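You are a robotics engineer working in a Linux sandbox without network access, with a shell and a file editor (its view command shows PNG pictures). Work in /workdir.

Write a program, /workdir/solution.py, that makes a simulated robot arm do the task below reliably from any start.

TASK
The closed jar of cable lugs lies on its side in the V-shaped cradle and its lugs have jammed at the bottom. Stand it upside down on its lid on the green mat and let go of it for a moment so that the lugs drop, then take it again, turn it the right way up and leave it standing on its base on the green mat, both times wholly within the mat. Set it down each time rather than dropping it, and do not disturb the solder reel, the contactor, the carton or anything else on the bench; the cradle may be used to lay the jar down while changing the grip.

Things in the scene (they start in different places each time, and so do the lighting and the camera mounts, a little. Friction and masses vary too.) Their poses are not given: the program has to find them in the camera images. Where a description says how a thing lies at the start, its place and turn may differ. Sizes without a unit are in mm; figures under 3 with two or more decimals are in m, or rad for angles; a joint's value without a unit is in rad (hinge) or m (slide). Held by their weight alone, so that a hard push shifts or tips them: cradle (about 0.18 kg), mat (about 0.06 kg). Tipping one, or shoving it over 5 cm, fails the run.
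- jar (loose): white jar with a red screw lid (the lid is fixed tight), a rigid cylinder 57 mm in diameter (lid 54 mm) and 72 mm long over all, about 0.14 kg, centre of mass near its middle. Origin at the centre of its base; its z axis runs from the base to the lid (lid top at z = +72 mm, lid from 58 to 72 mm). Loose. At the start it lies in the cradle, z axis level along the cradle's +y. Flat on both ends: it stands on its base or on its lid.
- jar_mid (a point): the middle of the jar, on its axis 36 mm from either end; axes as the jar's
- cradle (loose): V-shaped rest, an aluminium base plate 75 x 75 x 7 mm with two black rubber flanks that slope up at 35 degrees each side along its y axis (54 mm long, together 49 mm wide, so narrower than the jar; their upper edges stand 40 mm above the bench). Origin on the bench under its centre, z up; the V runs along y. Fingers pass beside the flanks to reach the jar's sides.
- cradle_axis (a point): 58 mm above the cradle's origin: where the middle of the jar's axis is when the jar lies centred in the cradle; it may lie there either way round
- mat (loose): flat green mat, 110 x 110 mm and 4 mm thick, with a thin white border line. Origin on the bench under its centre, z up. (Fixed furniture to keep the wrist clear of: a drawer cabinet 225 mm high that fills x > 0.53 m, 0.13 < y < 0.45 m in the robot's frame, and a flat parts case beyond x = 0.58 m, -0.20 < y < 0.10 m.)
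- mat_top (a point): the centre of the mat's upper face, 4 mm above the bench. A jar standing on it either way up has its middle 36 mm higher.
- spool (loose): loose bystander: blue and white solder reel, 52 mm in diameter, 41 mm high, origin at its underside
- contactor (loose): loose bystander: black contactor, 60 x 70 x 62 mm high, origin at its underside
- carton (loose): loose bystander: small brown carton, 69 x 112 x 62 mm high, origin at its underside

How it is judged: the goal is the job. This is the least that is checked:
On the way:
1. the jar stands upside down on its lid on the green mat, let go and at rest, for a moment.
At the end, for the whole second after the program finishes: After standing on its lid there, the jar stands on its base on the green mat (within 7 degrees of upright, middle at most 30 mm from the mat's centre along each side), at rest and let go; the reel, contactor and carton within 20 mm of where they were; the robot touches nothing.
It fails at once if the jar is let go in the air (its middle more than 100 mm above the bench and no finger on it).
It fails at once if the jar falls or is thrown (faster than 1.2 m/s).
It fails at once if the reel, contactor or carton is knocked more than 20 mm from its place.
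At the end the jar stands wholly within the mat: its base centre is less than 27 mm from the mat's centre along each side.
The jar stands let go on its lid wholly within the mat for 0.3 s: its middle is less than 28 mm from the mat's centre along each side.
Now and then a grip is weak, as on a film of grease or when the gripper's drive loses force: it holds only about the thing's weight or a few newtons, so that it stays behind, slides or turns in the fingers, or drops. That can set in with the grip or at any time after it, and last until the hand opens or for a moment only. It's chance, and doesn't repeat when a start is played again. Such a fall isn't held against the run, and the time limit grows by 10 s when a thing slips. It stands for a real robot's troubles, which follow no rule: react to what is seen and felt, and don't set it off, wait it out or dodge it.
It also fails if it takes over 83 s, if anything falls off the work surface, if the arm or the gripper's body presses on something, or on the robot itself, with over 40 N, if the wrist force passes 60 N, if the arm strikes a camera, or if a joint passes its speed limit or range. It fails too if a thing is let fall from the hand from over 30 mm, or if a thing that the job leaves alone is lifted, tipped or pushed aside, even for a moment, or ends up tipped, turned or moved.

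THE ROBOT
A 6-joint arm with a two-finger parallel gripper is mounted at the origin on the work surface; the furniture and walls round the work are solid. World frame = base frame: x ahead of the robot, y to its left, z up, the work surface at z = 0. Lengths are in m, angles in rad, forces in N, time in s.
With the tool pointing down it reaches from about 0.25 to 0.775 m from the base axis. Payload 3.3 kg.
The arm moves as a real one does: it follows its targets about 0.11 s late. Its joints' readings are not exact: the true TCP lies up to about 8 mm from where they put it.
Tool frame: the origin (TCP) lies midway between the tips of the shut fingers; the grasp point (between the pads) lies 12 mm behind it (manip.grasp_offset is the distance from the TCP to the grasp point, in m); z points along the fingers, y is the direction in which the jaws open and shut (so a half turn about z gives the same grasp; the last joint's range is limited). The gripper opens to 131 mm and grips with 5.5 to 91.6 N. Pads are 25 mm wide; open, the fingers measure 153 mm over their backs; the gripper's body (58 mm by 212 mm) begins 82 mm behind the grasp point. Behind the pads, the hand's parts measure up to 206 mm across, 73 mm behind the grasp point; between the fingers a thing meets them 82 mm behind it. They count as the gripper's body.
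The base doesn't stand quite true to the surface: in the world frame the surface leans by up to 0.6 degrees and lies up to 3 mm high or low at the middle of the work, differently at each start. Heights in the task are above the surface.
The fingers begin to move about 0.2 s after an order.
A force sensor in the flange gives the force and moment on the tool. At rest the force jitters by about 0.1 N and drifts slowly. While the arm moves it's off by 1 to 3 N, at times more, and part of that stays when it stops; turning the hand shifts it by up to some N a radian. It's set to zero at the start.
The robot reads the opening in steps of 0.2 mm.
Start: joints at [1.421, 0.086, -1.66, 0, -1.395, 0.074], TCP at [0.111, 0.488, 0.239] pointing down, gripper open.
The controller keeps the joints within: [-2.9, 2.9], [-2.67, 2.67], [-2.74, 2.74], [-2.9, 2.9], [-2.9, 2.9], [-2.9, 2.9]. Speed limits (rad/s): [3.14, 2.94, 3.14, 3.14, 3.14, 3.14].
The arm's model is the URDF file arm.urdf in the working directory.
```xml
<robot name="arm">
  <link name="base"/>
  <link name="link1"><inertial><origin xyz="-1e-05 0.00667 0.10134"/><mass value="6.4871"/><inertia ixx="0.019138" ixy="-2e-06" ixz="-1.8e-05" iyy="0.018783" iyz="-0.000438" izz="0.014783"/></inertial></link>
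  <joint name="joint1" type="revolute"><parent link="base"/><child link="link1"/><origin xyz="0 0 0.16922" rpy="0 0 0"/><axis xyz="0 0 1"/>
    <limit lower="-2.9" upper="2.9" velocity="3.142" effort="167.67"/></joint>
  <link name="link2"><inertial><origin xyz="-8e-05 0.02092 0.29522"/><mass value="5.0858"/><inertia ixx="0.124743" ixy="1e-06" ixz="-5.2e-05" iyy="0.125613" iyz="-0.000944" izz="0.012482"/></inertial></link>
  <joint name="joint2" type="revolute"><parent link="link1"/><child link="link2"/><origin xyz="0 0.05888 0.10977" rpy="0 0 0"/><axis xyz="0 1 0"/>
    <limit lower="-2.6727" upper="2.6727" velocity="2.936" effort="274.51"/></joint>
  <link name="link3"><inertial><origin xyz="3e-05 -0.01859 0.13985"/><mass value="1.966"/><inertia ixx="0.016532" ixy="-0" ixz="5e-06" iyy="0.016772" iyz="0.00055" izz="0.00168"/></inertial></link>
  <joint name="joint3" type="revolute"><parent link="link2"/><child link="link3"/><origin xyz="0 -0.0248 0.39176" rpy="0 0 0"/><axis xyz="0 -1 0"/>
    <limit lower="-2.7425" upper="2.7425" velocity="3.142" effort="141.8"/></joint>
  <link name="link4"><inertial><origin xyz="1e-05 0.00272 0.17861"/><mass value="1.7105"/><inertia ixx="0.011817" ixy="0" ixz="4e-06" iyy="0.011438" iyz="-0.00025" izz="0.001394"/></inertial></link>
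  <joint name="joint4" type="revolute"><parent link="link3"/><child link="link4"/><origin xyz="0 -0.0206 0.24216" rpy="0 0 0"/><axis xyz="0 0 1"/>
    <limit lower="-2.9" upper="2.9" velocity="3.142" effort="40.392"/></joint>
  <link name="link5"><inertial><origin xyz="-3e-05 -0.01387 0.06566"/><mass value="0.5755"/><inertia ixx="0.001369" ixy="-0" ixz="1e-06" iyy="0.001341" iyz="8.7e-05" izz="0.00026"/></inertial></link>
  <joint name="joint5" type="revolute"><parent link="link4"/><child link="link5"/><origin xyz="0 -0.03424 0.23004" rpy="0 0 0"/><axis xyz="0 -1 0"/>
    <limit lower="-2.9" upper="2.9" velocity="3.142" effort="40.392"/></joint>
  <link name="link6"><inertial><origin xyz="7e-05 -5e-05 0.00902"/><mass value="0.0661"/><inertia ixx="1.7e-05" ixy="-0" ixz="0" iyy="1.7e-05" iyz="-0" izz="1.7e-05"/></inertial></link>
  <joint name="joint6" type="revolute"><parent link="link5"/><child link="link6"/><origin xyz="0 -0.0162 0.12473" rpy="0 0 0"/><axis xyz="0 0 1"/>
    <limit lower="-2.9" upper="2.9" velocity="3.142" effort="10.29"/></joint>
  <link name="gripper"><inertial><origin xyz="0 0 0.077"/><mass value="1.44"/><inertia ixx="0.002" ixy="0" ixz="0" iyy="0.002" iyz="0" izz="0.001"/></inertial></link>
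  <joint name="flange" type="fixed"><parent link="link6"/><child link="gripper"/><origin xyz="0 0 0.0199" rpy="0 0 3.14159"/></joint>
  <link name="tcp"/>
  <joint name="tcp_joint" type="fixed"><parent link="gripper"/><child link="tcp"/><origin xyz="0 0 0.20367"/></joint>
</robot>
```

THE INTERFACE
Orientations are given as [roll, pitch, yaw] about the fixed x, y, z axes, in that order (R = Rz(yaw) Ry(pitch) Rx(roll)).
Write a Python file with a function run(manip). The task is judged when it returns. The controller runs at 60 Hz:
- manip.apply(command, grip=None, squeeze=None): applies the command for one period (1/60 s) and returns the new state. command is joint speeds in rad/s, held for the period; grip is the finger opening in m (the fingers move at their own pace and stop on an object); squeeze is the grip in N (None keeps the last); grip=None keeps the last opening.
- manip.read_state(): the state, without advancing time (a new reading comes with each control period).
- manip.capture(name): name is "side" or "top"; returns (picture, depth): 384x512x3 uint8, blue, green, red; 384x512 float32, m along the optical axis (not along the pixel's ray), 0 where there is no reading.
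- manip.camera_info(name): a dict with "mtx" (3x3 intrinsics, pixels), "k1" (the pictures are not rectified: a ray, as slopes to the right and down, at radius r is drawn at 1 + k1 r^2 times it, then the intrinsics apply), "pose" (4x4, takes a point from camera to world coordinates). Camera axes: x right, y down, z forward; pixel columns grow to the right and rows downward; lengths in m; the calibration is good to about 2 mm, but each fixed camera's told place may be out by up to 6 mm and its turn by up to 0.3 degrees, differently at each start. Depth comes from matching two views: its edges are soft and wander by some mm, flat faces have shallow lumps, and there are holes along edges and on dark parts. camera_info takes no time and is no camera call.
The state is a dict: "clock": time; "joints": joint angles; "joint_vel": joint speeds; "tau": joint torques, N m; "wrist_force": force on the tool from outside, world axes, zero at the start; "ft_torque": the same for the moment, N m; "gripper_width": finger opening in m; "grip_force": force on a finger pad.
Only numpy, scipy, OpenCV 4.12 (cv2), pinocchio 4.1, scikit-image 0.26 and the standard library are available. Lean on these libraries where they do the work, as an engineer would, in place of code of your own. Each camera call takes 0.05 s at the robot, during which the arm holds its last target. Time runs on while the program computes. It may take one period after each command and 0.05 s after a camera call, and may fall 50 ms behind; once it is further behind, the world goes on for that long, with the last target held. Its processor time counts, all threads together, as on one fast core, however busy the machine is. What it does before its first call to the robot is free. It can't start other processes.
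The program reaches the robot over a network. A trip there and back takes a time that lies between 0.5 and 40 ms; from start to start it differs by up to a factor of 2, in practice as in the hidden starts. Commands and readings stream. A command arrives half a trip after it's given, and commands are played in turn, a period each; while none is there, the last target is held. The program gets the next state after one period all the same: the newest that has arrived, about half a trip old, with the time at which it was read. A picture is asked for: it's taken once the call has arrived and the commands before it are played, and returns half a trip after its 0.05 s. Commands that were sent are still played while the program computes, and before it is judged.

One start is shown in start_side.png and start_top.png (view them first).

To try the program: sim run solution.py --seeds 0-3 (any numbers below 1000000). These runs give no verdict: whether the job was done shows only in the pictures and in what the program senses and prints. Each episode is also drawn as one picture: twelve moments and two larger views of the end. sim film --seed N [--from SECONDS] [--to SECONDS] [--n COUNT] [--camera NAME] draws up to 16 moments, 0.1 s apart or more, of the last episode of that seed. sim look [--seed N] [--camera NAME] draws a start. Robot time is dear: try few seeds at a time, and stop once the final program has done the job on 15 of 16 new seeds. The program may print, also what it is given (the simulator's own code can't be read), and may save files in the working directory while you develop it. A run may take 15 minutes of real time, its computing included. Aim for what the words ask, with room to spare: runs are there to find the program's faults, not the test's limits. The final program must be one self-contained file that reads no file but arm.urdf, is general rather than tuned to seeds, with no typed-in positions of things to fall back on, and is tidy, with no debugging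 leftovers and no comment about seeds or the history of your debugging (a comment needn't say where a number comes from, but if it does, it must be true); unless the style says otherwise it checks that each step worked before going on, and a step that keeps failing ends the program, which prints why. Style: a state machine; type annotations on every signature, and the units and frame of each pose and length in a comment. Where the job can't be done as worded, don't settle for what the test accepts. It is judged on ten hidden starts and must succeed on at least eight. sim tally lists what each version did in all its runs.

View /workdir/start_side.png

View /workdir/start_top.png

```bash
cd /workdir; ls -la; sim --help; sim run --help; sim look --help; sim film --help; nproc; python3 -V
```

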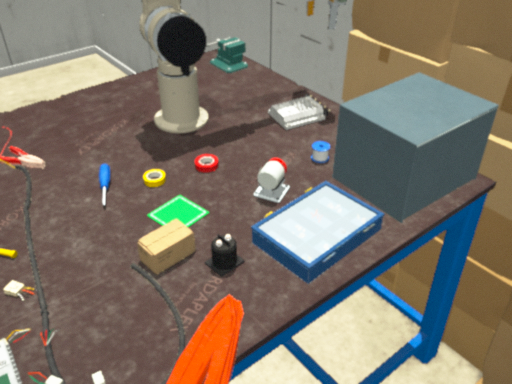

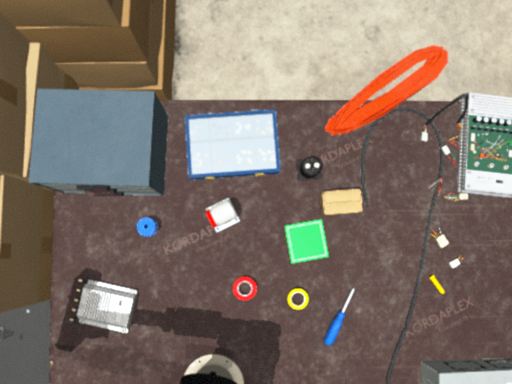

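```text
total 636
drwxr-xr-x  3 agent agent   4096 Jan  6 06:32 .
drwxr-xr-x 23 root  root    4096 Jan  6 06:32 ..
-rw-r--r--  1 agent agent   3051 Jan  1  1970 arm.urdf
drwxr-xr-x  2 agent agent   4096 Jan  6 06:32 pics
-rw-r--r--  1 agent agent 313389 Jan  1  1970 start_side.png
-rw-r--r--  1 agent agent 316604 Jan  1  1970 start_top.png
usage: sim [-h] {run,look,film,tally} ...

positional arguments:
  {run,look,film,tally}

options:
  -h, --help            show this help message and exit
usage: sim run [-h] [--seeds SEEDS] [--film] program

positional arguments:
  program

options:
  -h, --help     show this help message and exit
  --seeds SEEDS
  --film
usage: sim look [-h] [--seed SEED] [--camera CAMERA]

options:
  -h, --help       show this help message and exit
  --seed SEED
  --camera CAMERA
usage: sim film [-h] [--seed SEED] [--from START] [--to STOP] [--n N]
                [--camera CAMERA]

options:
  -h, --help       show this help message and exit
  --seed SEED
  --from START
  --to STOP
  --n N
  --camera CAMERA
4
Python 3.13.15
```

```bash
cd /workdir; cat arm.urdf | head -5; for s in 0 1 2 3 4 5; do sim look --seed $s; done; ls pics; sim tally
```

```text
<robot name="arm">
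  <link name="base"/>
  <link name="link1"><inertial><origin xyz="-1e-05 0.00667 0.10134"/><mass value="6.4871"/><inertia ixx="0.019138" ixy="-2e-06" ixz="-1.8e-05" iyy="0.018783" iyz="-0.000438" izz="0.014783"/></inertial></link>
  <joint name="joint1" type="revolute"><parent link="base"/><child link="link1"/><origin xyz="0 0 0.16922" rpy="0 0 0"/><axis xyz="0 0 1"/>
    <limit lower="-2.9" upper="2.9" velocity="3.142" effort="167.67"/></joint>
picture: /workdir/pics/look_1.png
picture: /workdir/pics/look_2.png
picture: /workdir/pics/look_3.png
picture: /workdir/pics/look_4.png
picture: /workdir/pics/look_5.png
picture: /workdir/pics/look_6.png
look_1.png
look_2.png
look_3.png
look_4.png
look_5.png
look_6.png
no runs yet
```

```bash
cd /workdir; python3 -c "
import cv2,numpy as np
ims=[cv2.imread(f'pics/look_{i}.png') for i in range(1,7)]
print(ims[0].shape)
cv2.imwrite('m.png',np.vstack([np.hstack(ims[i:i+2]) for i in (0,2,4)]))"
```

View /workdir/m.png

```text
(384, 512, 3)
```

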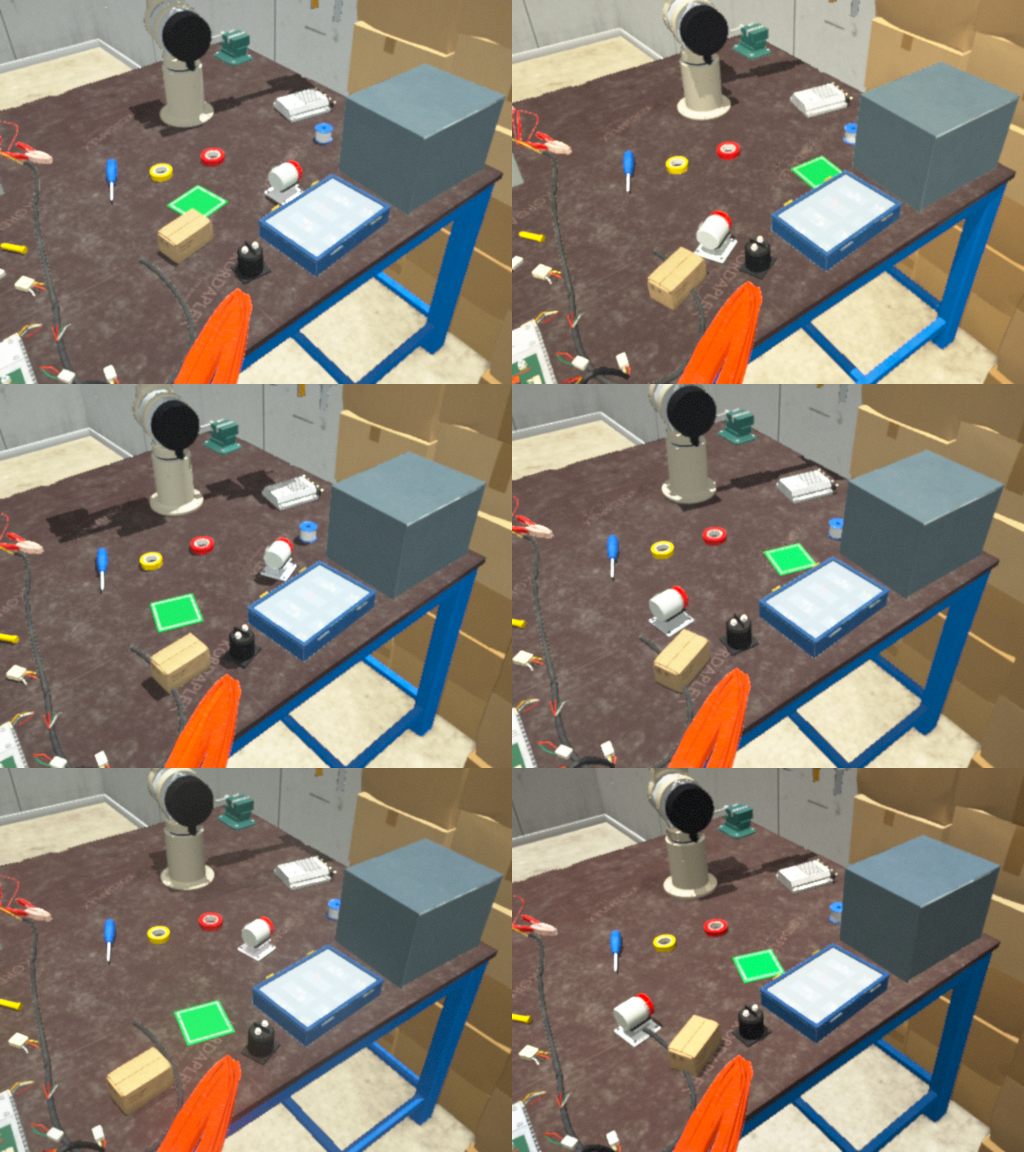

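```bash
cd /workdir; mkdir -p data; cat > cap.py <<'E'
import numpy as np, pickle, time, os
def run(manip):
    d={}
    for n in ("top","side"):
        d[n]=[manip.capture(n) for _ in range(3)]
        d[n+"_info"]=manip.camera_info(n)
    d["state"]=manip.read_state()
    print(d["state"], manip.grasp_offset, d["top_info"], d["side_info"], [a for a in dir(manip) if a[0]!='_'])
    k=len(os.listdir("data"))
    pickle.dump(d,open(f"data/cap_{time.time():.3f}.pkl","wb"))
E
time sim run cap.py --seeds 0-1; ls data
for s in 0 1 2 3 4 5 6 7 8 9 10 11; do sim look --seed $s --camera top; done; ls pics
```

```text
seed 0: ran (1.62 s)
  peaks (forces smoothed over 0.04 s; joint_speed as a share of its limit): {'wrist_N': 0.02, 'joint_speed': 0.0}
  printed:
    {'clock': 0.325, 'joints': array([ 1.42100023e+00,  8.65002717e-02, -1.66079231e+00,  1.14516516e-04,
           -1.39519827e+00,  7.39996399e-02]), 'joint_vel': array([ 0.00059509,  0.00047772,  0.00033574, -0.00096877, -0.00088851,
           -0.00085437]), 'tau': array([-4.21377729e-02, -3.07679778e+01,  1.90842551e+01, -1.11288679e+00,
            3.97606865e-02,  8.82340171e-03]), 'wrist_force': array([-0.05942064,  0.17654827,  0.07354153]), 'ft_torque': array([0.0049832 , 0.00076005, 0.00099168]), 'grip_force': 0.0, 'gripper_width': 0.131208} 0.0115 {'mtx': array([[475.18497156,   0.        , 251.94795777],
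           [  0.        , 475.18497156, 193.90554761],
           [  0.        ,   0.        ,   1.        ]]), 'k1': -0.07792570080833414, 'pose': array([[ 0.00266648, -0.99508436,  0.09899495,  0.39886975],
           [-0.99998934, -0.00228016,  0.00401536, -0.09628695],
           [-0.0037699 , -0.0990046 , -0.99507983,  1.37687496],
           [ 0.        ,  0.        ,  0.        ,  1.        ]])} {'mtx': array([[531.11038299,   0.        , 256.44082688],
           [  0.        , 531.11038299, 183.24469895],
           [  0.        ,   0.        ,   1.        ]]), 'k1': 0.08559410392726736, 'pose': array([[ 0.63123814,  0.46018497, -0.62431418,  1.32082365],
           [ 0.77551071, -0.38594114,  0.49963245, -0.7706997 ],
           [-0.01102518, -0.79954939, -0.60049914,  0.85650359],
           [ 0.        ,  0.        ,  0.        ,  1.        ]])} ['Unreachable', 'apply', 'camera_info', 'capture', 'grasp_offset', 'read_state']
seed 1: ran (1.62 s)
  peaks (forces smoothed over 0.04 s; joint_speed as a share of its limit): {'wrist_N': 0.02, 'joint_speed': 0.0}
  printed:
    {'clock': 0.3167, 'joints': array([ 1.42100137e+00,  8.64949797e-02, -1.66079262e+00,  1.19642285e-04,
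           -1.39519820e+00,  7.39987605e-02]), 'joint_vel': array([-0.00074613, -0.00028868,  0.00020809, -0.00040457,  0.00094879,
           -0.00038825]), 'tau': array([-2.05963929e-01, -3.04317998e+01,  1.91712804e+01, -9.67762671e-01,
           -4.98097856e-02,  4.62571465e-03]), 'wrist_force': array([-0.01784607, -0.00448038,  0.06635431]), 'ft_torque': array([-0.00049852, -0.00526066, -0.00944946]), 'grip_force': 0.0, 'gripper_width': 0.131208} 0.0115 {'mtx': array([[475.18497156,   0.        , 251.94795777],
           [  0.        , 475.18497156, 193.90554761],
           [  0.        ,   0.        ,   1.        ]]), 'k1': -0.07792570080833414, 'pose': array([[-0.01922162, -0.99760944,  0.06637722,  0.40975147],
           [-0.99979801,  0.01878908, -0.00713463, -0.09856386],
           [ 0.0058704 , -0.06650095, -0.99776909,  1.37043081],
           [ 0.        ,  0.        ,  0.        ,  1.        ]])} {'mtx': array([[531.11038299,   0.        , 256.44082688],
           [  0.        , 531.11038299, 183.24469895],
           [  0.        ,   0.        ,   1.        ]]), 'k1': 0.08559410392726736, 'pose': array([[ 0.61418108,  0.47912354, -0.62707435,  1.34552885],
           [ 0.78901792, -0.38816389,  0.47621374, -0.76044838],
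           [-0.0152424 , -0.78725436, -0.61643997,  0.87425901],
           [ 0.        ,  0.        ,  0.        ,  1.        ]])} ['Unreachable', 'apply', 'camera_info', 'capture', 'grasp_offset', 'read_state']
2 run
cap_1799217244.174.pkl
cap_1799217244.633.pkl
picture: /workdir/pics/look_7.png
picture: /workdir/pics/look_8.png
picture: /workdir/pics/look_9.png
picture: /workdir/pics/look_10.png
picture: /workdir/pics/look_11.png
picture: /workdir/pics/look_12.png
picture: /workdir/pics/look_13.png
picture: /workdir/pics/look_14.png
picture: /workdir/pics/look_15.png
picture: /workdir/pics/look_16.png
picture: /workdir/pics/look_17.png
picture: /workdir/pics/look_18.png
look_1.png
look_10.png
look_11.png
look_12.png
look_13.png
look_14.png
look_15.png
look_16.png
look_17.png
look_18.png
look_2.png
look_3.png
look_4.png
look_5.png
look_6.png
look_7.png
look_8.png
look_9.png

real	0m11.088s
user	0m0.043s
sys	0m0.012s
```

```bash
cd /workdir; python3 -c "
import cv2,numpy as np
ims=[cv2.resize(cv2.imread(f'pics/look_{i}.png')[80:350,60:440],None,fx=1.3,fy=1.3) for i in range(7,19)]
cv2.imwrite('m.png',np.vstack([np.hstack(ims[i:i+3]) for i in (0,3,6,9)]))"
```

View /workdir/m.png

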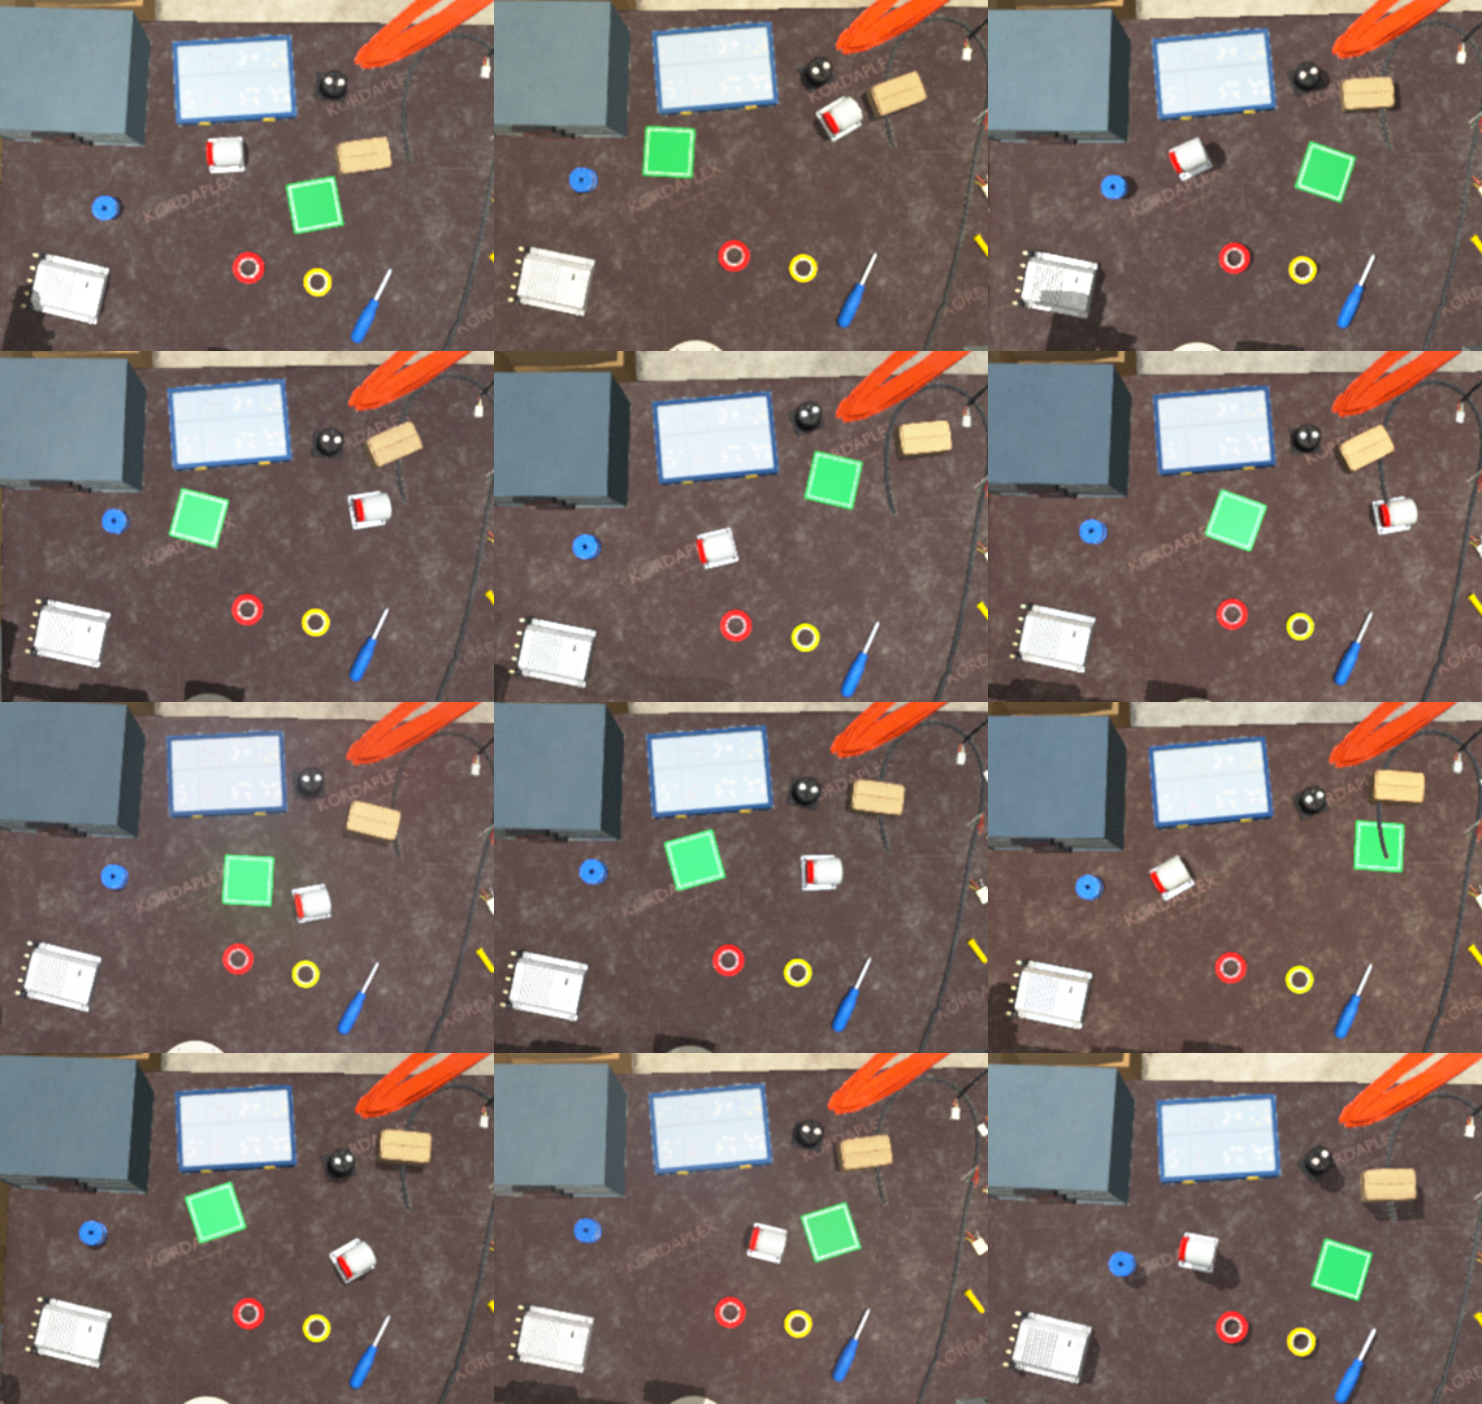

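```bash
cd /workdir; cat > dv.py <<'E'
import pickle,glob,numpy as np,cv2
def rays(info):
    K=info['mtx'];u,v=np.meshgrid(np.arange(512),np.arange(384))
    xd=np.stack([(u-K[0,2])/K[0,0],(v-K[1,2])/K[1,1]],-1);x=xd.copy()
    for _ in range(8): x=xd/(1+info['k1']*(x**2).sum(-1,keepdims=True))
    return np.dstack([x,np.ones((384,512))])@info['pose'][:3,:3].T
def cloud(d,info): return info['pose'][:3,3]+rays(info)*d[...,None]
def proj(p,info):
    c=(np.atleast_2d(p)-info['pose'][:3,3])@info['pose'][:3,:3];x=c[:,:2]/c[:,2:]
    x=x*(1+info['k1']*(x**2).sum(1,keepdims=True));return x*info['mtx'][0,0]+info['mtx'][:2,2]
def hm(z,d,lo=-.01,hi=.11):
    h=cv2.applyColorMap(np.clip((z-lo)/(hi-lo)*255,0,255).astype(np.uint8),cv2.COLORMAP_TURBO);h[d==0]=0;return h
if __name__=="__main__":
  rows=[]
  for f in sorted(glob.glob('data/cap*'))[1:2]:
    D=pickle.load(open(f,'rb'))
    for n in('top','side'):
        im,d=D[n][0];P=cloud(d,D[n+'_info']);
        u,v=proj([.52,-.12,0],D[n+'_info'])[0].astype(int)
        s=np.s_[v-60:v+60,u-115:u+115]
        rows.append(cv2.resize(np.hstack([im[s],hm(P[...,2],d)[s]]),None,fx=4,fy=4,interpolation=cv2.INTER_NEAREST))
        m=(abs(P[...,2])<.02)&(d>0)&(P[...,0]>.2)&(P[...,0]<.6)&(abs(P[...,1]+.1)<.4)
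        A=np.c_[P[m][:,:2],np.ones(m.sum())];c=np.linalg.lstsq(A,P[m][:,2],rcond=None)[0]
        d2=D[n][1][1];mm=m&(d2>0)
        print(n,c,np.std(P[m][:,2]-A@c),np.std((d-d2)[mm]),np.std(im.astype(float)-D[n][1][0]))
  cv2.imwrite('m.png',np.vstack(rows))
E
python3 dv.py
```

View /workdir/m.png

```text
top [-0.00886585  0.00275944  0.00188144] 0.004287276880122169 0.004441035 2.861772399412233
side [ 0.00158997 -0.00076573 -0.00266967] 0.004476684165870646 0.0056056795 2.444856994256587
```

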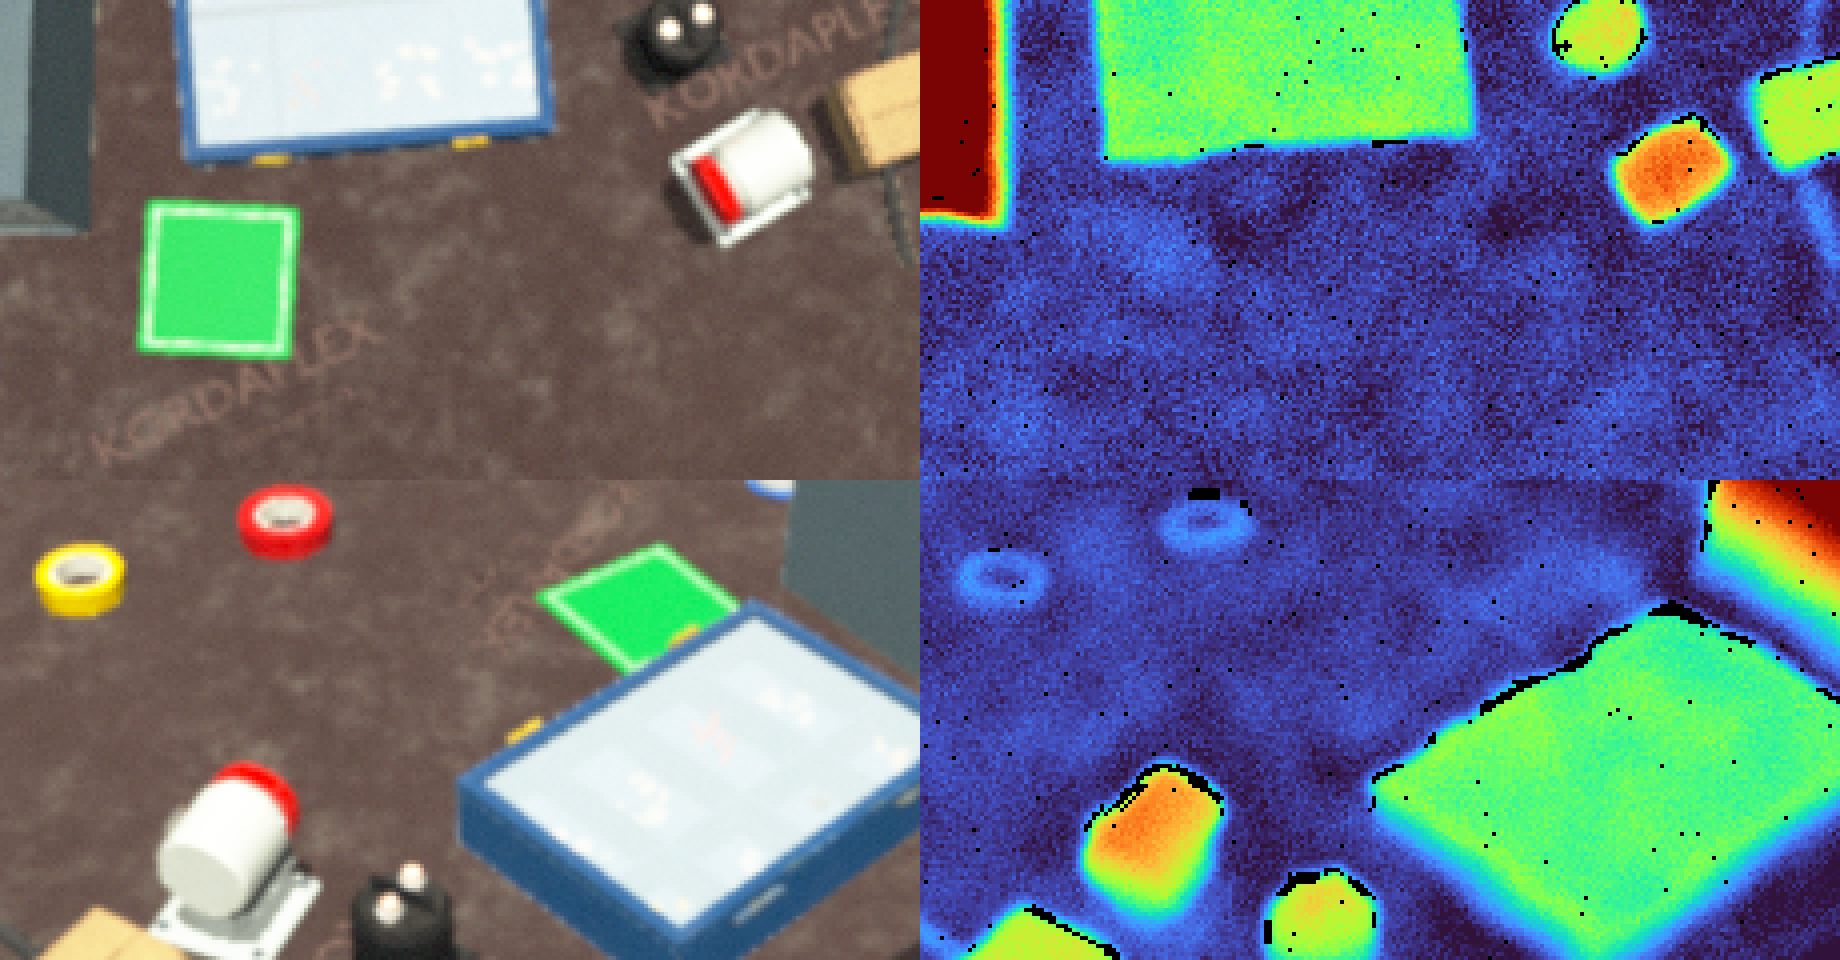

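```bash
cd /workdir; cat > kin.py <<'E'
import numpy as np, pinocchio as pin
M=pin.buildModelFromUrdf("arm.urdf");Dd=M.createData();F=M.getFrameId("tcp")
def fk(q):
    pin.framesForwardKinematics(M,Dd,q);return Dd.oMf[F].copy()
def ik(T,q):
    q=q.copy()
    for i in range(100):
        J=pin.computeFrameJacobian(M,Dd,q,F,pin.LOCAL);e=pin.log6(fk(q).actInv(T)).vector
        if np.linalg.norm(e)<1e-5:return q
        dq=J.T@np.linalg.solve(J@J.T+1e-4*np.eye(6),e);q+=dq*min(1,.4/abs(dq).max())
    return None
def pose(p,z,y):
    z=np.array(z,float);z/=np.linalg.norm(z);y=np.array(y,float);return pin.SE3(np.c_[np.cross(y,z),y,z],np.array(p,float))
E
cat > ex1.py <<'E'
import numpy as np,pickle
exec(open("kin.py").read())
def run(m):
    log=[];shots=[]
    q=m.read_state()['joints'].copy();print(fk(q))
    def go(q1,T,g=None):
        nonlocal q
        n=int(T*60);q0=q.copy()
        for i in range(1,n+1):
            s=i/n;s=s**3*(10-15*s+6*s*s);qn=q0+(q1-q0)*s
            st=m.apply((qn-q)*60,grip=g);q=qn;log.append((q.copy(),st))
        for i in range(40): log.append((q.copy(),m.apply(np.zeros(6))))
        print(np.round(q,2),np.round(log[-1][1]['joints']-q,4),log[-1][1]['wrist_force'],log[-1][1]['ft_torque'],log[-1][1]['gripper_width'])
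        shots.append(dict(st=log[-1][1],top=m.capture('top'),side=m.capture('side')))
    go(np.r_[.3,q[1:]]+np.array([0,-.2,0,0,0,0]),1.5)
    y0=np.array([1,0,0])*np.sign(fk(q).rotation[0,1])
    for p,z,y,g in [([.42,-.15,.17],[0,1,-1],y0,.1),([.42,-.15,.17],[0,1,-1],y0,0.0),([.42,-.15,.17],[0,-1,-1],y0,0.057),([.42,-.15,.17],[0,-1,-1],y0,0.131)]:
        go(ik(pose(p,z,y),q),2 if g in(.1,.057) else 1,g)
    pickle.dump(dict(log=log,shots=shots,top=m.camera_info('top'),side=m.camera_info('side')),open('data/ex1.pkl','wb'))
E
sim run ex1.py --seeds 0; python3 -c "
from dv import *
from kin import *
D=pickle.load(open('data/ex1.pkl','rb'));rows=[]
for S in D['shots'][1:]:
  r=[]
  for n in('top','side'):
    im,d=S[n];P=cloud(d,D[n]);T=fk(S['st']['joints']);uv=proj(T.translation,D[n])[0];u,v=uv.astype(int)
    s=np.s_[v-45:v+45,u-60:u+60];a=cv2.resize(im[s],None,fx=4,fy=4,interpolation=cv2.INTER_CUBIC)
    cv2.circle(a,tuple(((uv-[u-60,v-45]+.5)*4).astype(int)),3,(255,0,255),-1)
    r+=[a,cv2.resize(hm(P[...,2],d,.1,.3)[s],None,fx=4,fy=4,interpolation=0)]
  rows.append(np.hstack(r))
cv2.imwrite('m.png',np.vstack(rows))
"
```

View /workdir/m.png

```text
seed 0: ran (12.67 s)
  peaks (forces smoothed over 0.04 s; joint_speed as a share of its limit): {'wrist_N': 2.16, 'joint_speed': 0.72}
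  printed:
      R =
        0.221947     0.975059   -0.0002442
        0.975058    -0.221947 -0.000862407
    -0.000895097 -4.67012e-05           -1
      p = 0.110887 0.487307 0.238074
    
    [ 0.3  -0.11 -1.66  0.   -1.4   0.07] [ 0.0009  0.     -0.      0.     -0.0001  0.    ] [ 4.67183057 -4.16082726  1.08057494] [-0.20447141  0.08667828 -0.08427678] 0.131208
    [-0.71  0.42 -1.58  0.57 -1.69 -2.37] [-0.0002 -0.0005  0.0005 -0.0002  0.0001 -0.    ] [-1.46217971 -1.13022202  4.7426905 ] [-0.82036604  0.07385918  0.05511456] 0.09996
    [-0.71  0.42 -1.58  0.57 -1.69 -2.37] [-0.0002 -0.0004  0.0005 -0.0001  0.      0.    ] [-1.85696819 -1.3746327   4.61682397] [-0.81719052  0.08233596  0.05027617] 0.000504
    [ 0.28  0.08 -2.13 -0.78 -1.3  -0.93] [-0.0001 -0.0003  0.0006 -0.     -0.0001  0.    ] [-1.86994362 -2.46610107 -4.6960529 ] [ 0.95746516  0.00339245 -0.02220011] 0.056951999999999996
    [ 0.28  0.08 -2.13 -0.78 -1.3  -0.93] [ 0.     -0.0004  0.0005 -0.0001 -0.      0.    ] [-1.78509239 -2.32529276 -4.51709872] [ 0.95476986 -0.00828918 -0.01267788] 0.13104
seed 0 drawn, picture: /workdir/pics/film_3_0.png
1 run
```

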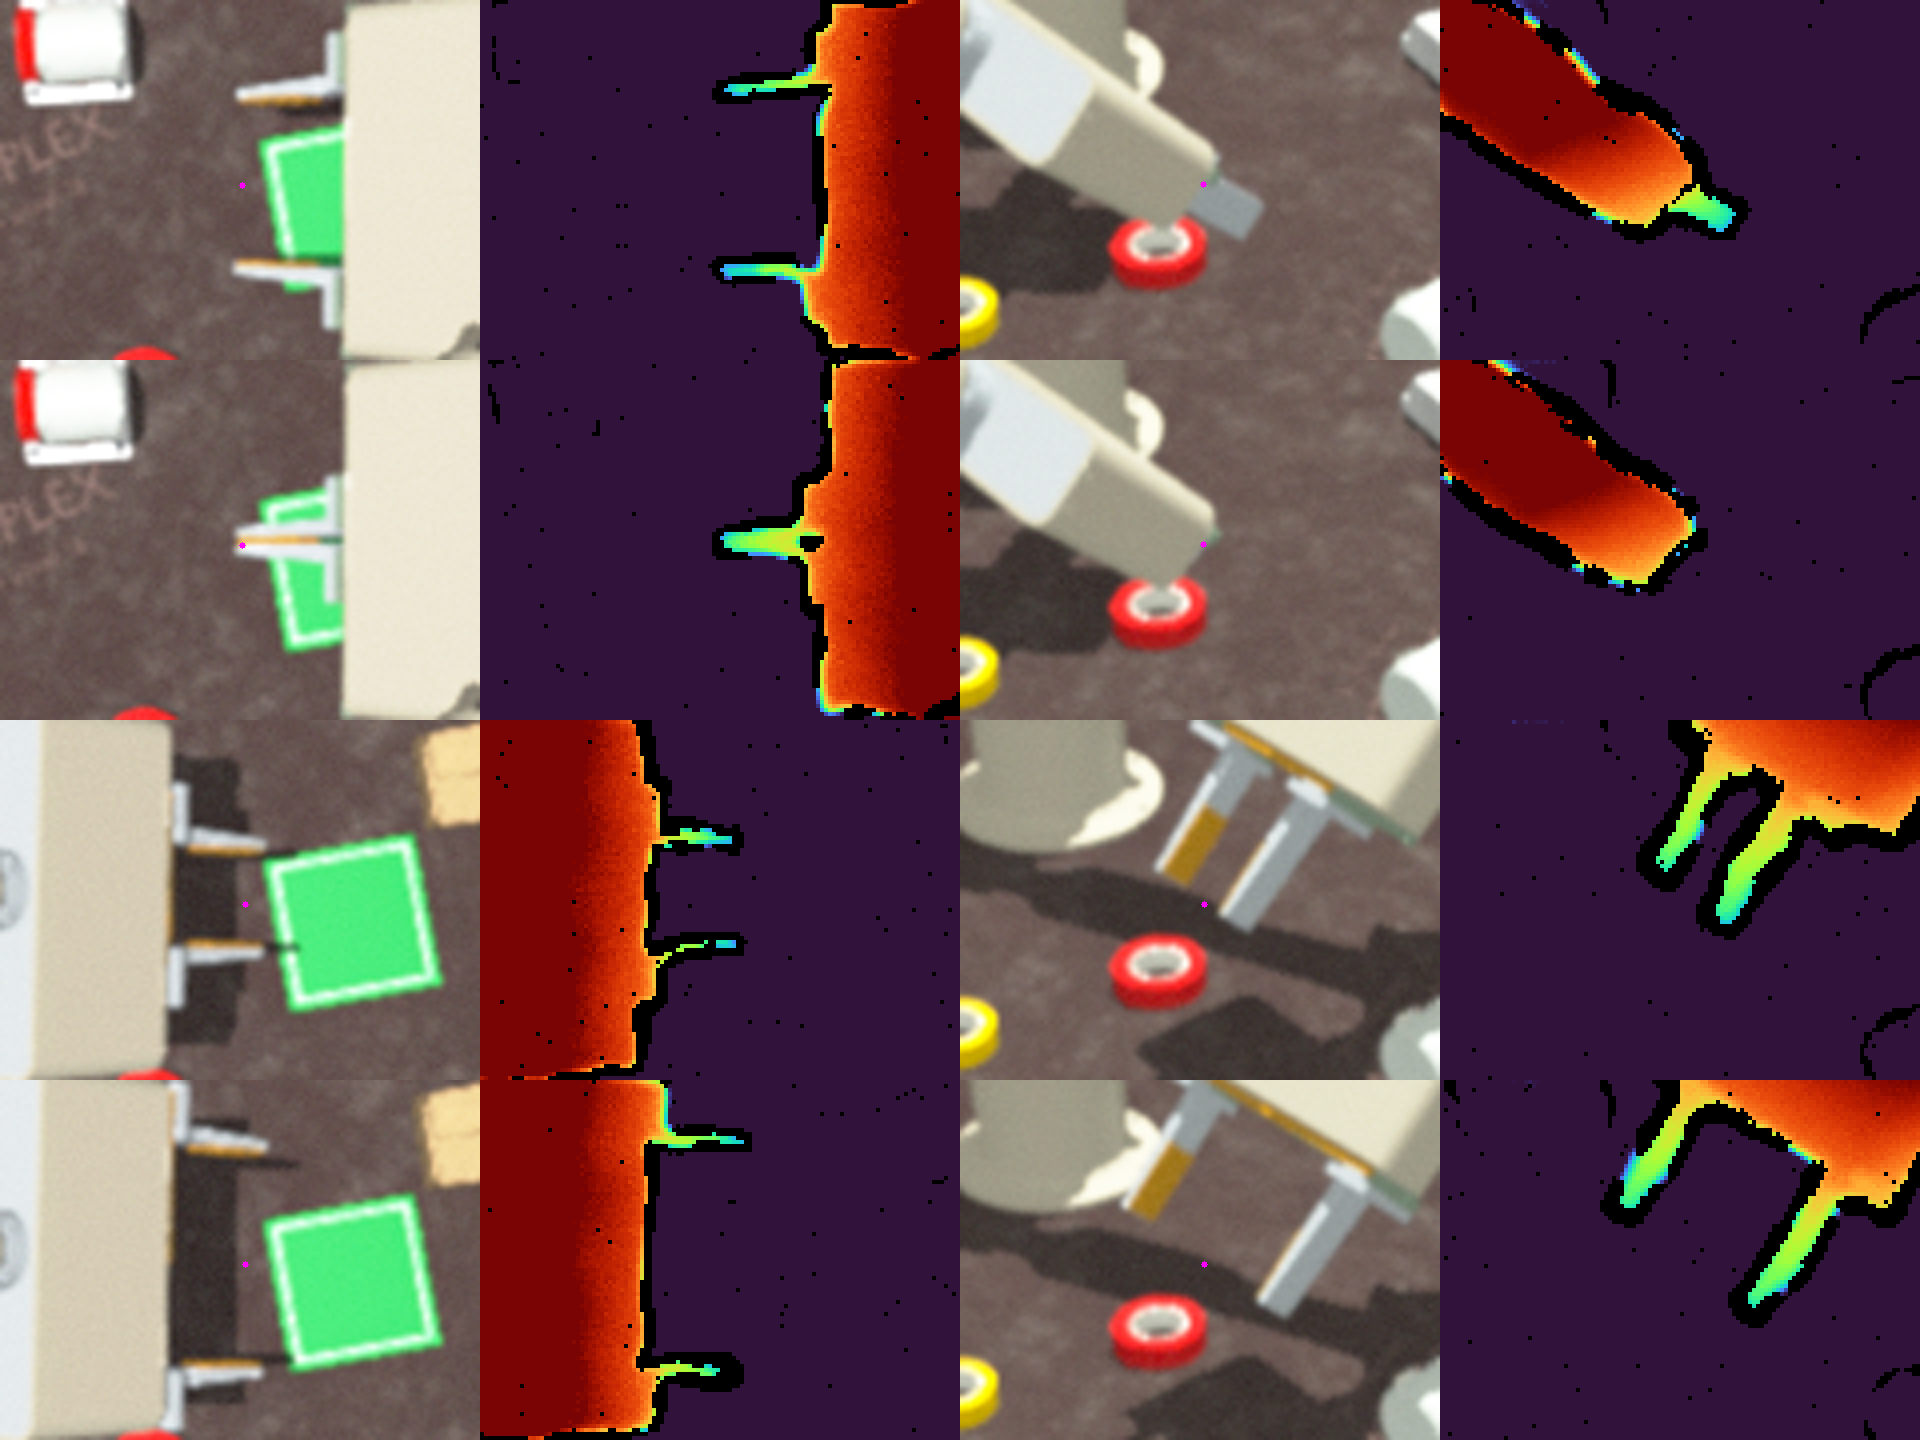

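View /workdir/pics/film_3_0.png

```bash
cd /workdir; python3 -c "
import pickle,numpy as np
np.set_printoptions(precision=2,suppress=True,linewidth=200)
D=pickle.load(open('data/ex1.pkl','rb'))
for q,s in D['log'][::8]: print(round(s['clock'],2),s['joints']-q,s['wrist_force'],s['ft_torque'],round(s['gripper_width'],4),round(s['grip_force'],2))
"; python3 -c "import matplotlib" 
```

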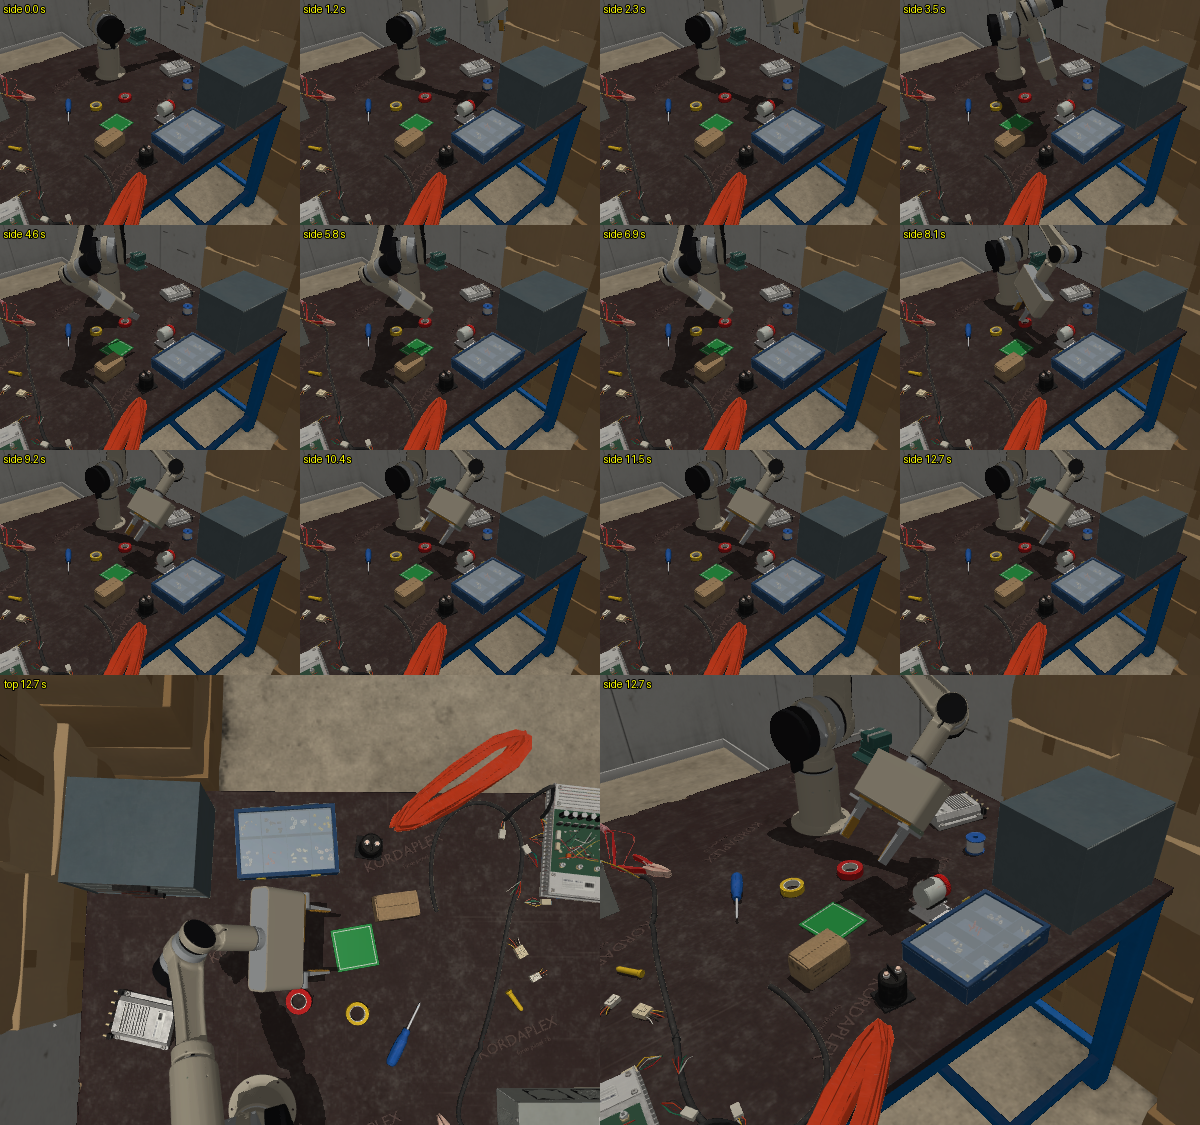

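```text
0.02 [ 0.  0. -0.  0. -0.  0.] [0.14 0.06 0.01] [ 0.   -0.    0.01] 0.1312 0.0
0.15 [ 0.01  0.   -0.    0.    0.    0.  ] [-0.88  0.36 -0.01] [0.02 0.08 0.01] 0.1312 0.0
0.28 [ 0.04  0.01 -0.    0.    0.    0.  ] [-1.83 -0.23 -0.61] [0.04 0.17 0.  ] 0.1312 0.0
0.42 [ 0.08  0.01 -0.    0.    0.    0.  ] [-2.68  0.99 -0.5 ] [0.07 0.17 0.01] 0.1312 0.0
0.55 [ 0.11  0.02 -0.    0.    0.   -0.  ] [-0.73  1.83 -1.52] [0.1 0.1 0. ] 0.1312 0.0
0.68 [ 0.14  0.03 -0.    0.    0.    0.  ] [-0.26  1.73  0.4 ] [0.07 0.01 0.  ] 0.1312 0.0
0.82 [ 0.15  0.03 -0.    0.    0.    0.  ] [1.81 0.02 1.01] [ 0.   -0.09 -0.02] 0.1312 0.0
0.95 [ 0.14  0.02 -0.   -0.   -0.    0.  ] [ 4.41 -2.71  0.03] [-0.14 -0.13 -0.05] 0.1312 0.0
1.08 [ 0.11  0.02 -0.   -0.   -0.    0.  ] [ 5.51 -2.67  1.54] [-0.27 -0.11 -0.08] 0.1312 0.0
1.22 [ 0.07  0.01 -0.   -0.   -0.    0.  ] [ 6.51 -4.9   0.56] [-0.34 -0.05 -0.11] 0.1312 0.0
1.35 [ 0.03  0.01 -0.   -0.   -0.    0.  ] [ 5.03 -5.6   0.6 ] [-0.36  0.02 -0.12] 0.1312 0.0
1.48 [ 0.01  0.   -0.   -0.   -0.    0.  ] [ 4.9  -5.52  1.51] [-0.32  0.07 -0.11] 0.1312 0.0
1.62 [ 0.  0. -0.  0. -0.  0.] [ 4.62 -4.22  1.18] [-0.17  0.07 -0.07] 0.1312 0.0
1.75 [ 0.  0. -0.  0. -0.  0.] [ 5.19 -4.11  0.87] [-0.18  0.07 -0.08] 0.1312 0.0
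1.88 [ 0.  0. -0.  0. -0.  0.] [ 4.96 -4.2   1.17] [-0.19  0.07 -0.08] 0.1312 0.0
2.02 [ 0.  0. -0.  0. -0.  0.] [ 4.76 -4.08  1.26] [-0.19  0.08 -0.08] 0.1312 0.0
2.15 [ 0.  0. -0. -0. -0.  0.] [ 4.82 -4.08  0.87] [-0.2   0.08 -0.09] 0.1312 0.0
2.39 [ 0. -0. -0. -0.  0.  0.] [ 4.84 -4.19  0.63] [-0.19  0.09 -0.08] 0.1312 0.0
2.52 [ 0.01 -0.01 -0.   -0.01  0.    0.03] [ 4.56 -4.13  1.28] [-0.17  0.08 -0.09] 0.1262 0.0
2.66 [ 0.03 -0.02 -0.   -0.02  0.01  0.07] [ 4.51 -3.25  1.98] [-0.13  0.09 -0.08] 0.1033 0.0
2.79 [ 0.05 -0.03 -0.   -0.03  0.02  0.11] [ 4.89 -2.62  1.26] [-0.12  0.02 -0.06] 0.1001 0.0
2.92 [ 0.07 -0.04 -0.01 -0.04  0.02  0.16] [ 5.55 -2.61  1.1 ] [-0.14 -0.03 -0.06] 0.1 0.0
3.06 [ 0.08 -0.05 -0.01 -0.05  0.03  0.19] [ 4.62 -1.73  1.77] [-0.17 -0.13 -0.05] 0.1 0.0
3.19 [ 0.09 -0.06 -0.01 -0.05  0.03  0.22] [ 3.87 -1.89  1.14] [-0.25 -0.18 -0.05] 0.1 0.0
3.33 [ 0.1  -0.06 -0.01 -0.06  0.03  0.23] [ 4.22 -1.89  0.63] [-0.37 -0.21 -0.04] 0.1 0.0
3.46 [ 0.09 -0.06 -0.01 -0.06  0.03  0.23] [ 2.39 -0.27  1.89] [-0.45 -0.21 -0.04] 0.1 0.0
3.59 [ 0.09 -0.05 -0.01 -0.05  0.03  0.21] [ 1.08 -0.3   2.21] [-0.61 -0.17 -0.02] 0.1 0.0
3.73 [ 0.07 -0.04 -0.01 -0.04  0.02  0.17] [-0.6  -1.16  3.18] [-0.7  -0.09  0.  ] 0.1 0.0
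3.86 [ 0.05 -0.03 -0.   -0.03  0.02  0.13] [-0.38 -1.31  3.58] [-0.79 -0.02  0.04] 0.1 0.0
3.99 [ 0.03 -0.02 -0.   -0.02  0.01  0.08] [-1.38 -0.75  4.49] [-0.83  0.04  0.06] 0.1 0.0
4.12 [ 0.01 -0.01 -0.   -0.01  0.01  0.04] [-1.48 -2.16  4.15] [-0.86  0.06  0.07] 0.1 0.0
4.26 [ 0.   -0.01 -0.   -0.    0.    0.01] [-1.09 -1.81  4.51] [-0.84  0.08  0.05] 0.1 0.0
4.39 [-0. -0.  0. -0.  0.  0.] [-1.57 -1.17  4.32] [-0.83  0.08  0.06] 0.1 0.0
4.53 [-0. -0.  0. -0.  0.  0.] [-1.48 -0.88  4.64] [-0.81  0.07  0.06] 0.1 0.0
4.66 [-0. -0.  0. -0.  0.  0.] [-1.55 -1.24  4.76] [-0.82  0.08  0.05] 0.1 0.0
4.79 [-0. -0.  0. -0.  0.  0.] [-1.62 -1.32  4.63] [-0.83  0.08  0.06] 0.1 0.0
4.92 [-0. -0.  0. -0.  0.  0.] [-1.64 -1.28  4.48] [-0.82  0.07  0.05] 0.1 0.0
5.17 [-0. -0.  0. -0.  0. -0.] [-1.77 -1.6   4.67] [-0.82  0.08  0.06] 0.1 0.0
5.3 [-0. -0.  0. -0.  0.  0.] [-1.49 -1.02  4.43] [-0.82  0.07  0.04] 0.0949 0.0
5.43 [-0. -0.  0. -0.  0.  0.] [-1.6  -1.01  4.44] [-0.81  0.07  0.05] 0.067 0.0
5.57 [-0. -0.  0. -0.  0.  0.] [-1.67 -1.36  4.64] [-0.82  0.08  0.07] 0.0361 0.0
5.7 [-0. -0.  0. -0.  0.  0.] [-1.84 -1.    4.58] [-0.83  0.08  0.05] 0.0064 0.0
5.83 [-0. -0.  0. -0.  0.  0.] [-1.63 -1.18  4.53] [-0.81  0.08  0.07] 0.0005 0.0
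5.97 [-0. -0.  0. -0.  0.  0.] [-1.67 -1.4   4.79] [-0.82  0.07  0.05] 0.0005 0.0
6.1 [-0. -0.  0. -0.  0.  0.] [-1.58 -0.96  4.8 ] [-0.83  0.07  0.05] 0.0005 0.0
6.23 [-0. -0.  0. -0.  0.  0.] [-1.67 -1.18  4.76] [-0.82  0.08  0.06] 0.0005 0.0
6.37 [-0. -0.  0. -0.  0. -0.] [-1.67 -1.27  4.64] [-0.82  0.08  0.06] 0.0005 0.0
6.5 [-0. -0.  0. -0.  0.  0.] [-1.41 -0.95  4.67] [-0.82  0.08  0.06] 0.0005 0.0
6.63 [-0. -0.  0. -0.  0.  0.] [-1.68 -1.01  4.74] [-0.82  0.07  0.05] 0.0005 0.0
6.88 [-0. -0.  0.  0. -0. -0.] [-1.68 -1.38  4.58] [-0.82  0.06  0.05] 0.0005 0.0
7.01 [-0.01  0.    0.    0.01 -0.   -0.01] [-1.58 -1.51  4.8 ] [-0.83  0.07  0.06] 0.0005 0.0
7.14 [-0.02  0.01  0.02  0.03 -0.01 -0.03] [-1.22 -1.63  5.96] [-0.81  0.04  0.03] 0.0185 0.0
7.28 [-0.04  0.02  0.03  0.05 -0.02 -0.05] [-0.92 -1.99  4.09] [-0.81 -0.03  0.02] 0.0486 0.0
7.41 [-0.06  0.02  0.04  0.08 -0.03 -0.08] [-1.11 -0.78  4.63] [-0.74 -0.12  0.02] 0.0564 0.0
7.54 [-0.08  0.03  0.05  0.1  -0.03 -0.1 ] [-0.35  0.26  3.17] [-0.63 -0.25  0.01] 0.057 0.0
7.67 [-0.09  0.03  0.05  0.12 -0.04 -0.12] [-1.51  0.1   2.05] [-0.46 -0.38  0.01] 0.057 0.0
7.81 [-0.1   0.04  0.06  0.13 -0.04 -0.14] [-0.43  0.83  0.39] [-0.22 -0.49 -0.  ] 0.057 0.0
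7.94 [-0.1   0.04  0.06  0.13 -0.04 -0.14] [-2.08  0.77 -0.17] [ 0.04 -0.54 -0.  ] 0.057 0.0
8.07 [-0.09  0.03  0.05  0.12 -0.04 -0.13] [-1.89  0.89 -2.44] [ 0.31 -0.54 -0.02] 0.057 0.0
8.21 [-0.08  0.03  0.05  0.11 -0.04 -0.11] [-3.29 -0.17 -2.41] [ 0.55 -0.44 -0.02] 0.057 0.0
8.34 [-0.06  0.02  0.04  0.08 -0.03 -0.09] [-2.38 -1.66 -2.76] [ 0.75 -0.33 -0.01] 0.057 0.0
8.47 [-0.04  0.02  0.03  0.06 -0.02 -0.06] [-2.28 -1.72 -3.54] [ 0.88 -0.21 -0.02] 0.057 0.0
8.61 [-0.02  0.01  0.02  0.03 -0.01 -0.03] [-1.82 -2.26 -4.78] [ 0.94 -0.1  -0.  ] 0.057 0.0
8.74 [-0.01  0.01  0.01  0.01 -0.01 -0.01] [-1.36 -1.79 -4.25] [ 0.97 -0.04 -0.  ] 0.057 0.0
8.88 [-0.  0.  0.  0. -0. -0.] [-1.82 -2.21 -4.86] [ 0.97 -0.01 -0.02] 0.057 0.0
9.01 [-0.  0.  0.  0. -0. -0.] [-1.92 -2.3  -4.45] [ 0.95 -0.   -0.02] 0.057 0.0
9.14 [-0.  0.  0.  0. -0. -0.] [-1.97 -2.15 -4.34] [ 0.95 -0.01 -0.01] 0.057 0.0
9.28 [-0. -0.  0.  0. -0.  0.] [-1.94 -2.22 -4.17] [ 0.95 -0.01 -0.02] 0.057 0.0
9.41 [-0. -0.  0.  0. -0.  0.] [-1.92 -2.17 -4.41] [ 0.97 -0.   -0.02] 0.057 0.0
9.65 [ 0. -0.  0. -0. -0.  0.] [-1.9  -2.62 -4.39] [ 0.96  0.01 -0.02] 0.057 0.0
9.78 [ 0. -0.  0. -0. -0.  0.] [-1.85 -2.5  -4.68] [ 0.96 -0.02 -0.02] 0.057 0.0
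9.92 [ 0. -0.  0. -0. -0.  0.] [-1.85 -2.39 -4.53] [ 0.95 -0.01 -0.03] 0.0749 0.0
10.05 [ 0. -0.  0. -0. -0.  0.] [-1.88 -2.61 -4.69] [ 0.96 -0.   -0.02] 0.1053 0.0
10.18 [ 0. -0.  0. -0. -0.  0.] [-1.74 -2.51 -4.75] [ 0.96  0.   -0.02] 0.1285 0.0
10.32 [ 0. -0.  0. -0. -0.  0.] [-1.91 -2.62 -4.59] [ 0.95 -0.   -0.01] 0.1309 0.0
10.45 [ 0. -0.  0. -0. -0.  0.] [-1.82 -2.39 -4.64] [ 0.96  0.   -0.03] 0.131 0.0
10.58 [ 0. -0.  0. -0. -0.  0.] [-1.75 -2.47 -4.63] [ 0.96  0.   -0.02] 0.131 0.0
10.72 [ 0. -0.  0. -0. -0.  0.] [-1.79 -2.43 -4.45] [ 0.95 -0.   -0.02] 0.131 0.0
10.85 [ 0. -0.  0. -0. -0.  0.] [-1.84 -2.35 -4.62] [ 0.95  0.   -0.02] 0.131 0.0
10.98 [ 0. -0.  0. -0. -0. -0.] [-1.59 -2.38 -4.48] [ 0.96 -0.   -0.02] 0.131 0.0
11.12 [ 0. -0.  0. -0. -0.  0.] [-2.01 -2.48 -4.52] [ 0.95  0.   -0.  ] 0.131 0.0
11.25 [ 0. -0.  0. -0. -0. -0.] [-1.78 -2.53 -4.57] [ 0.96 -0.   -0.01] 0.131 0.0
Traceback (most recent call last):
  File "<string>", line 1, in <module>
    import matplotlib
ModuleNotFoundError: No module named 'matplotlib'
```

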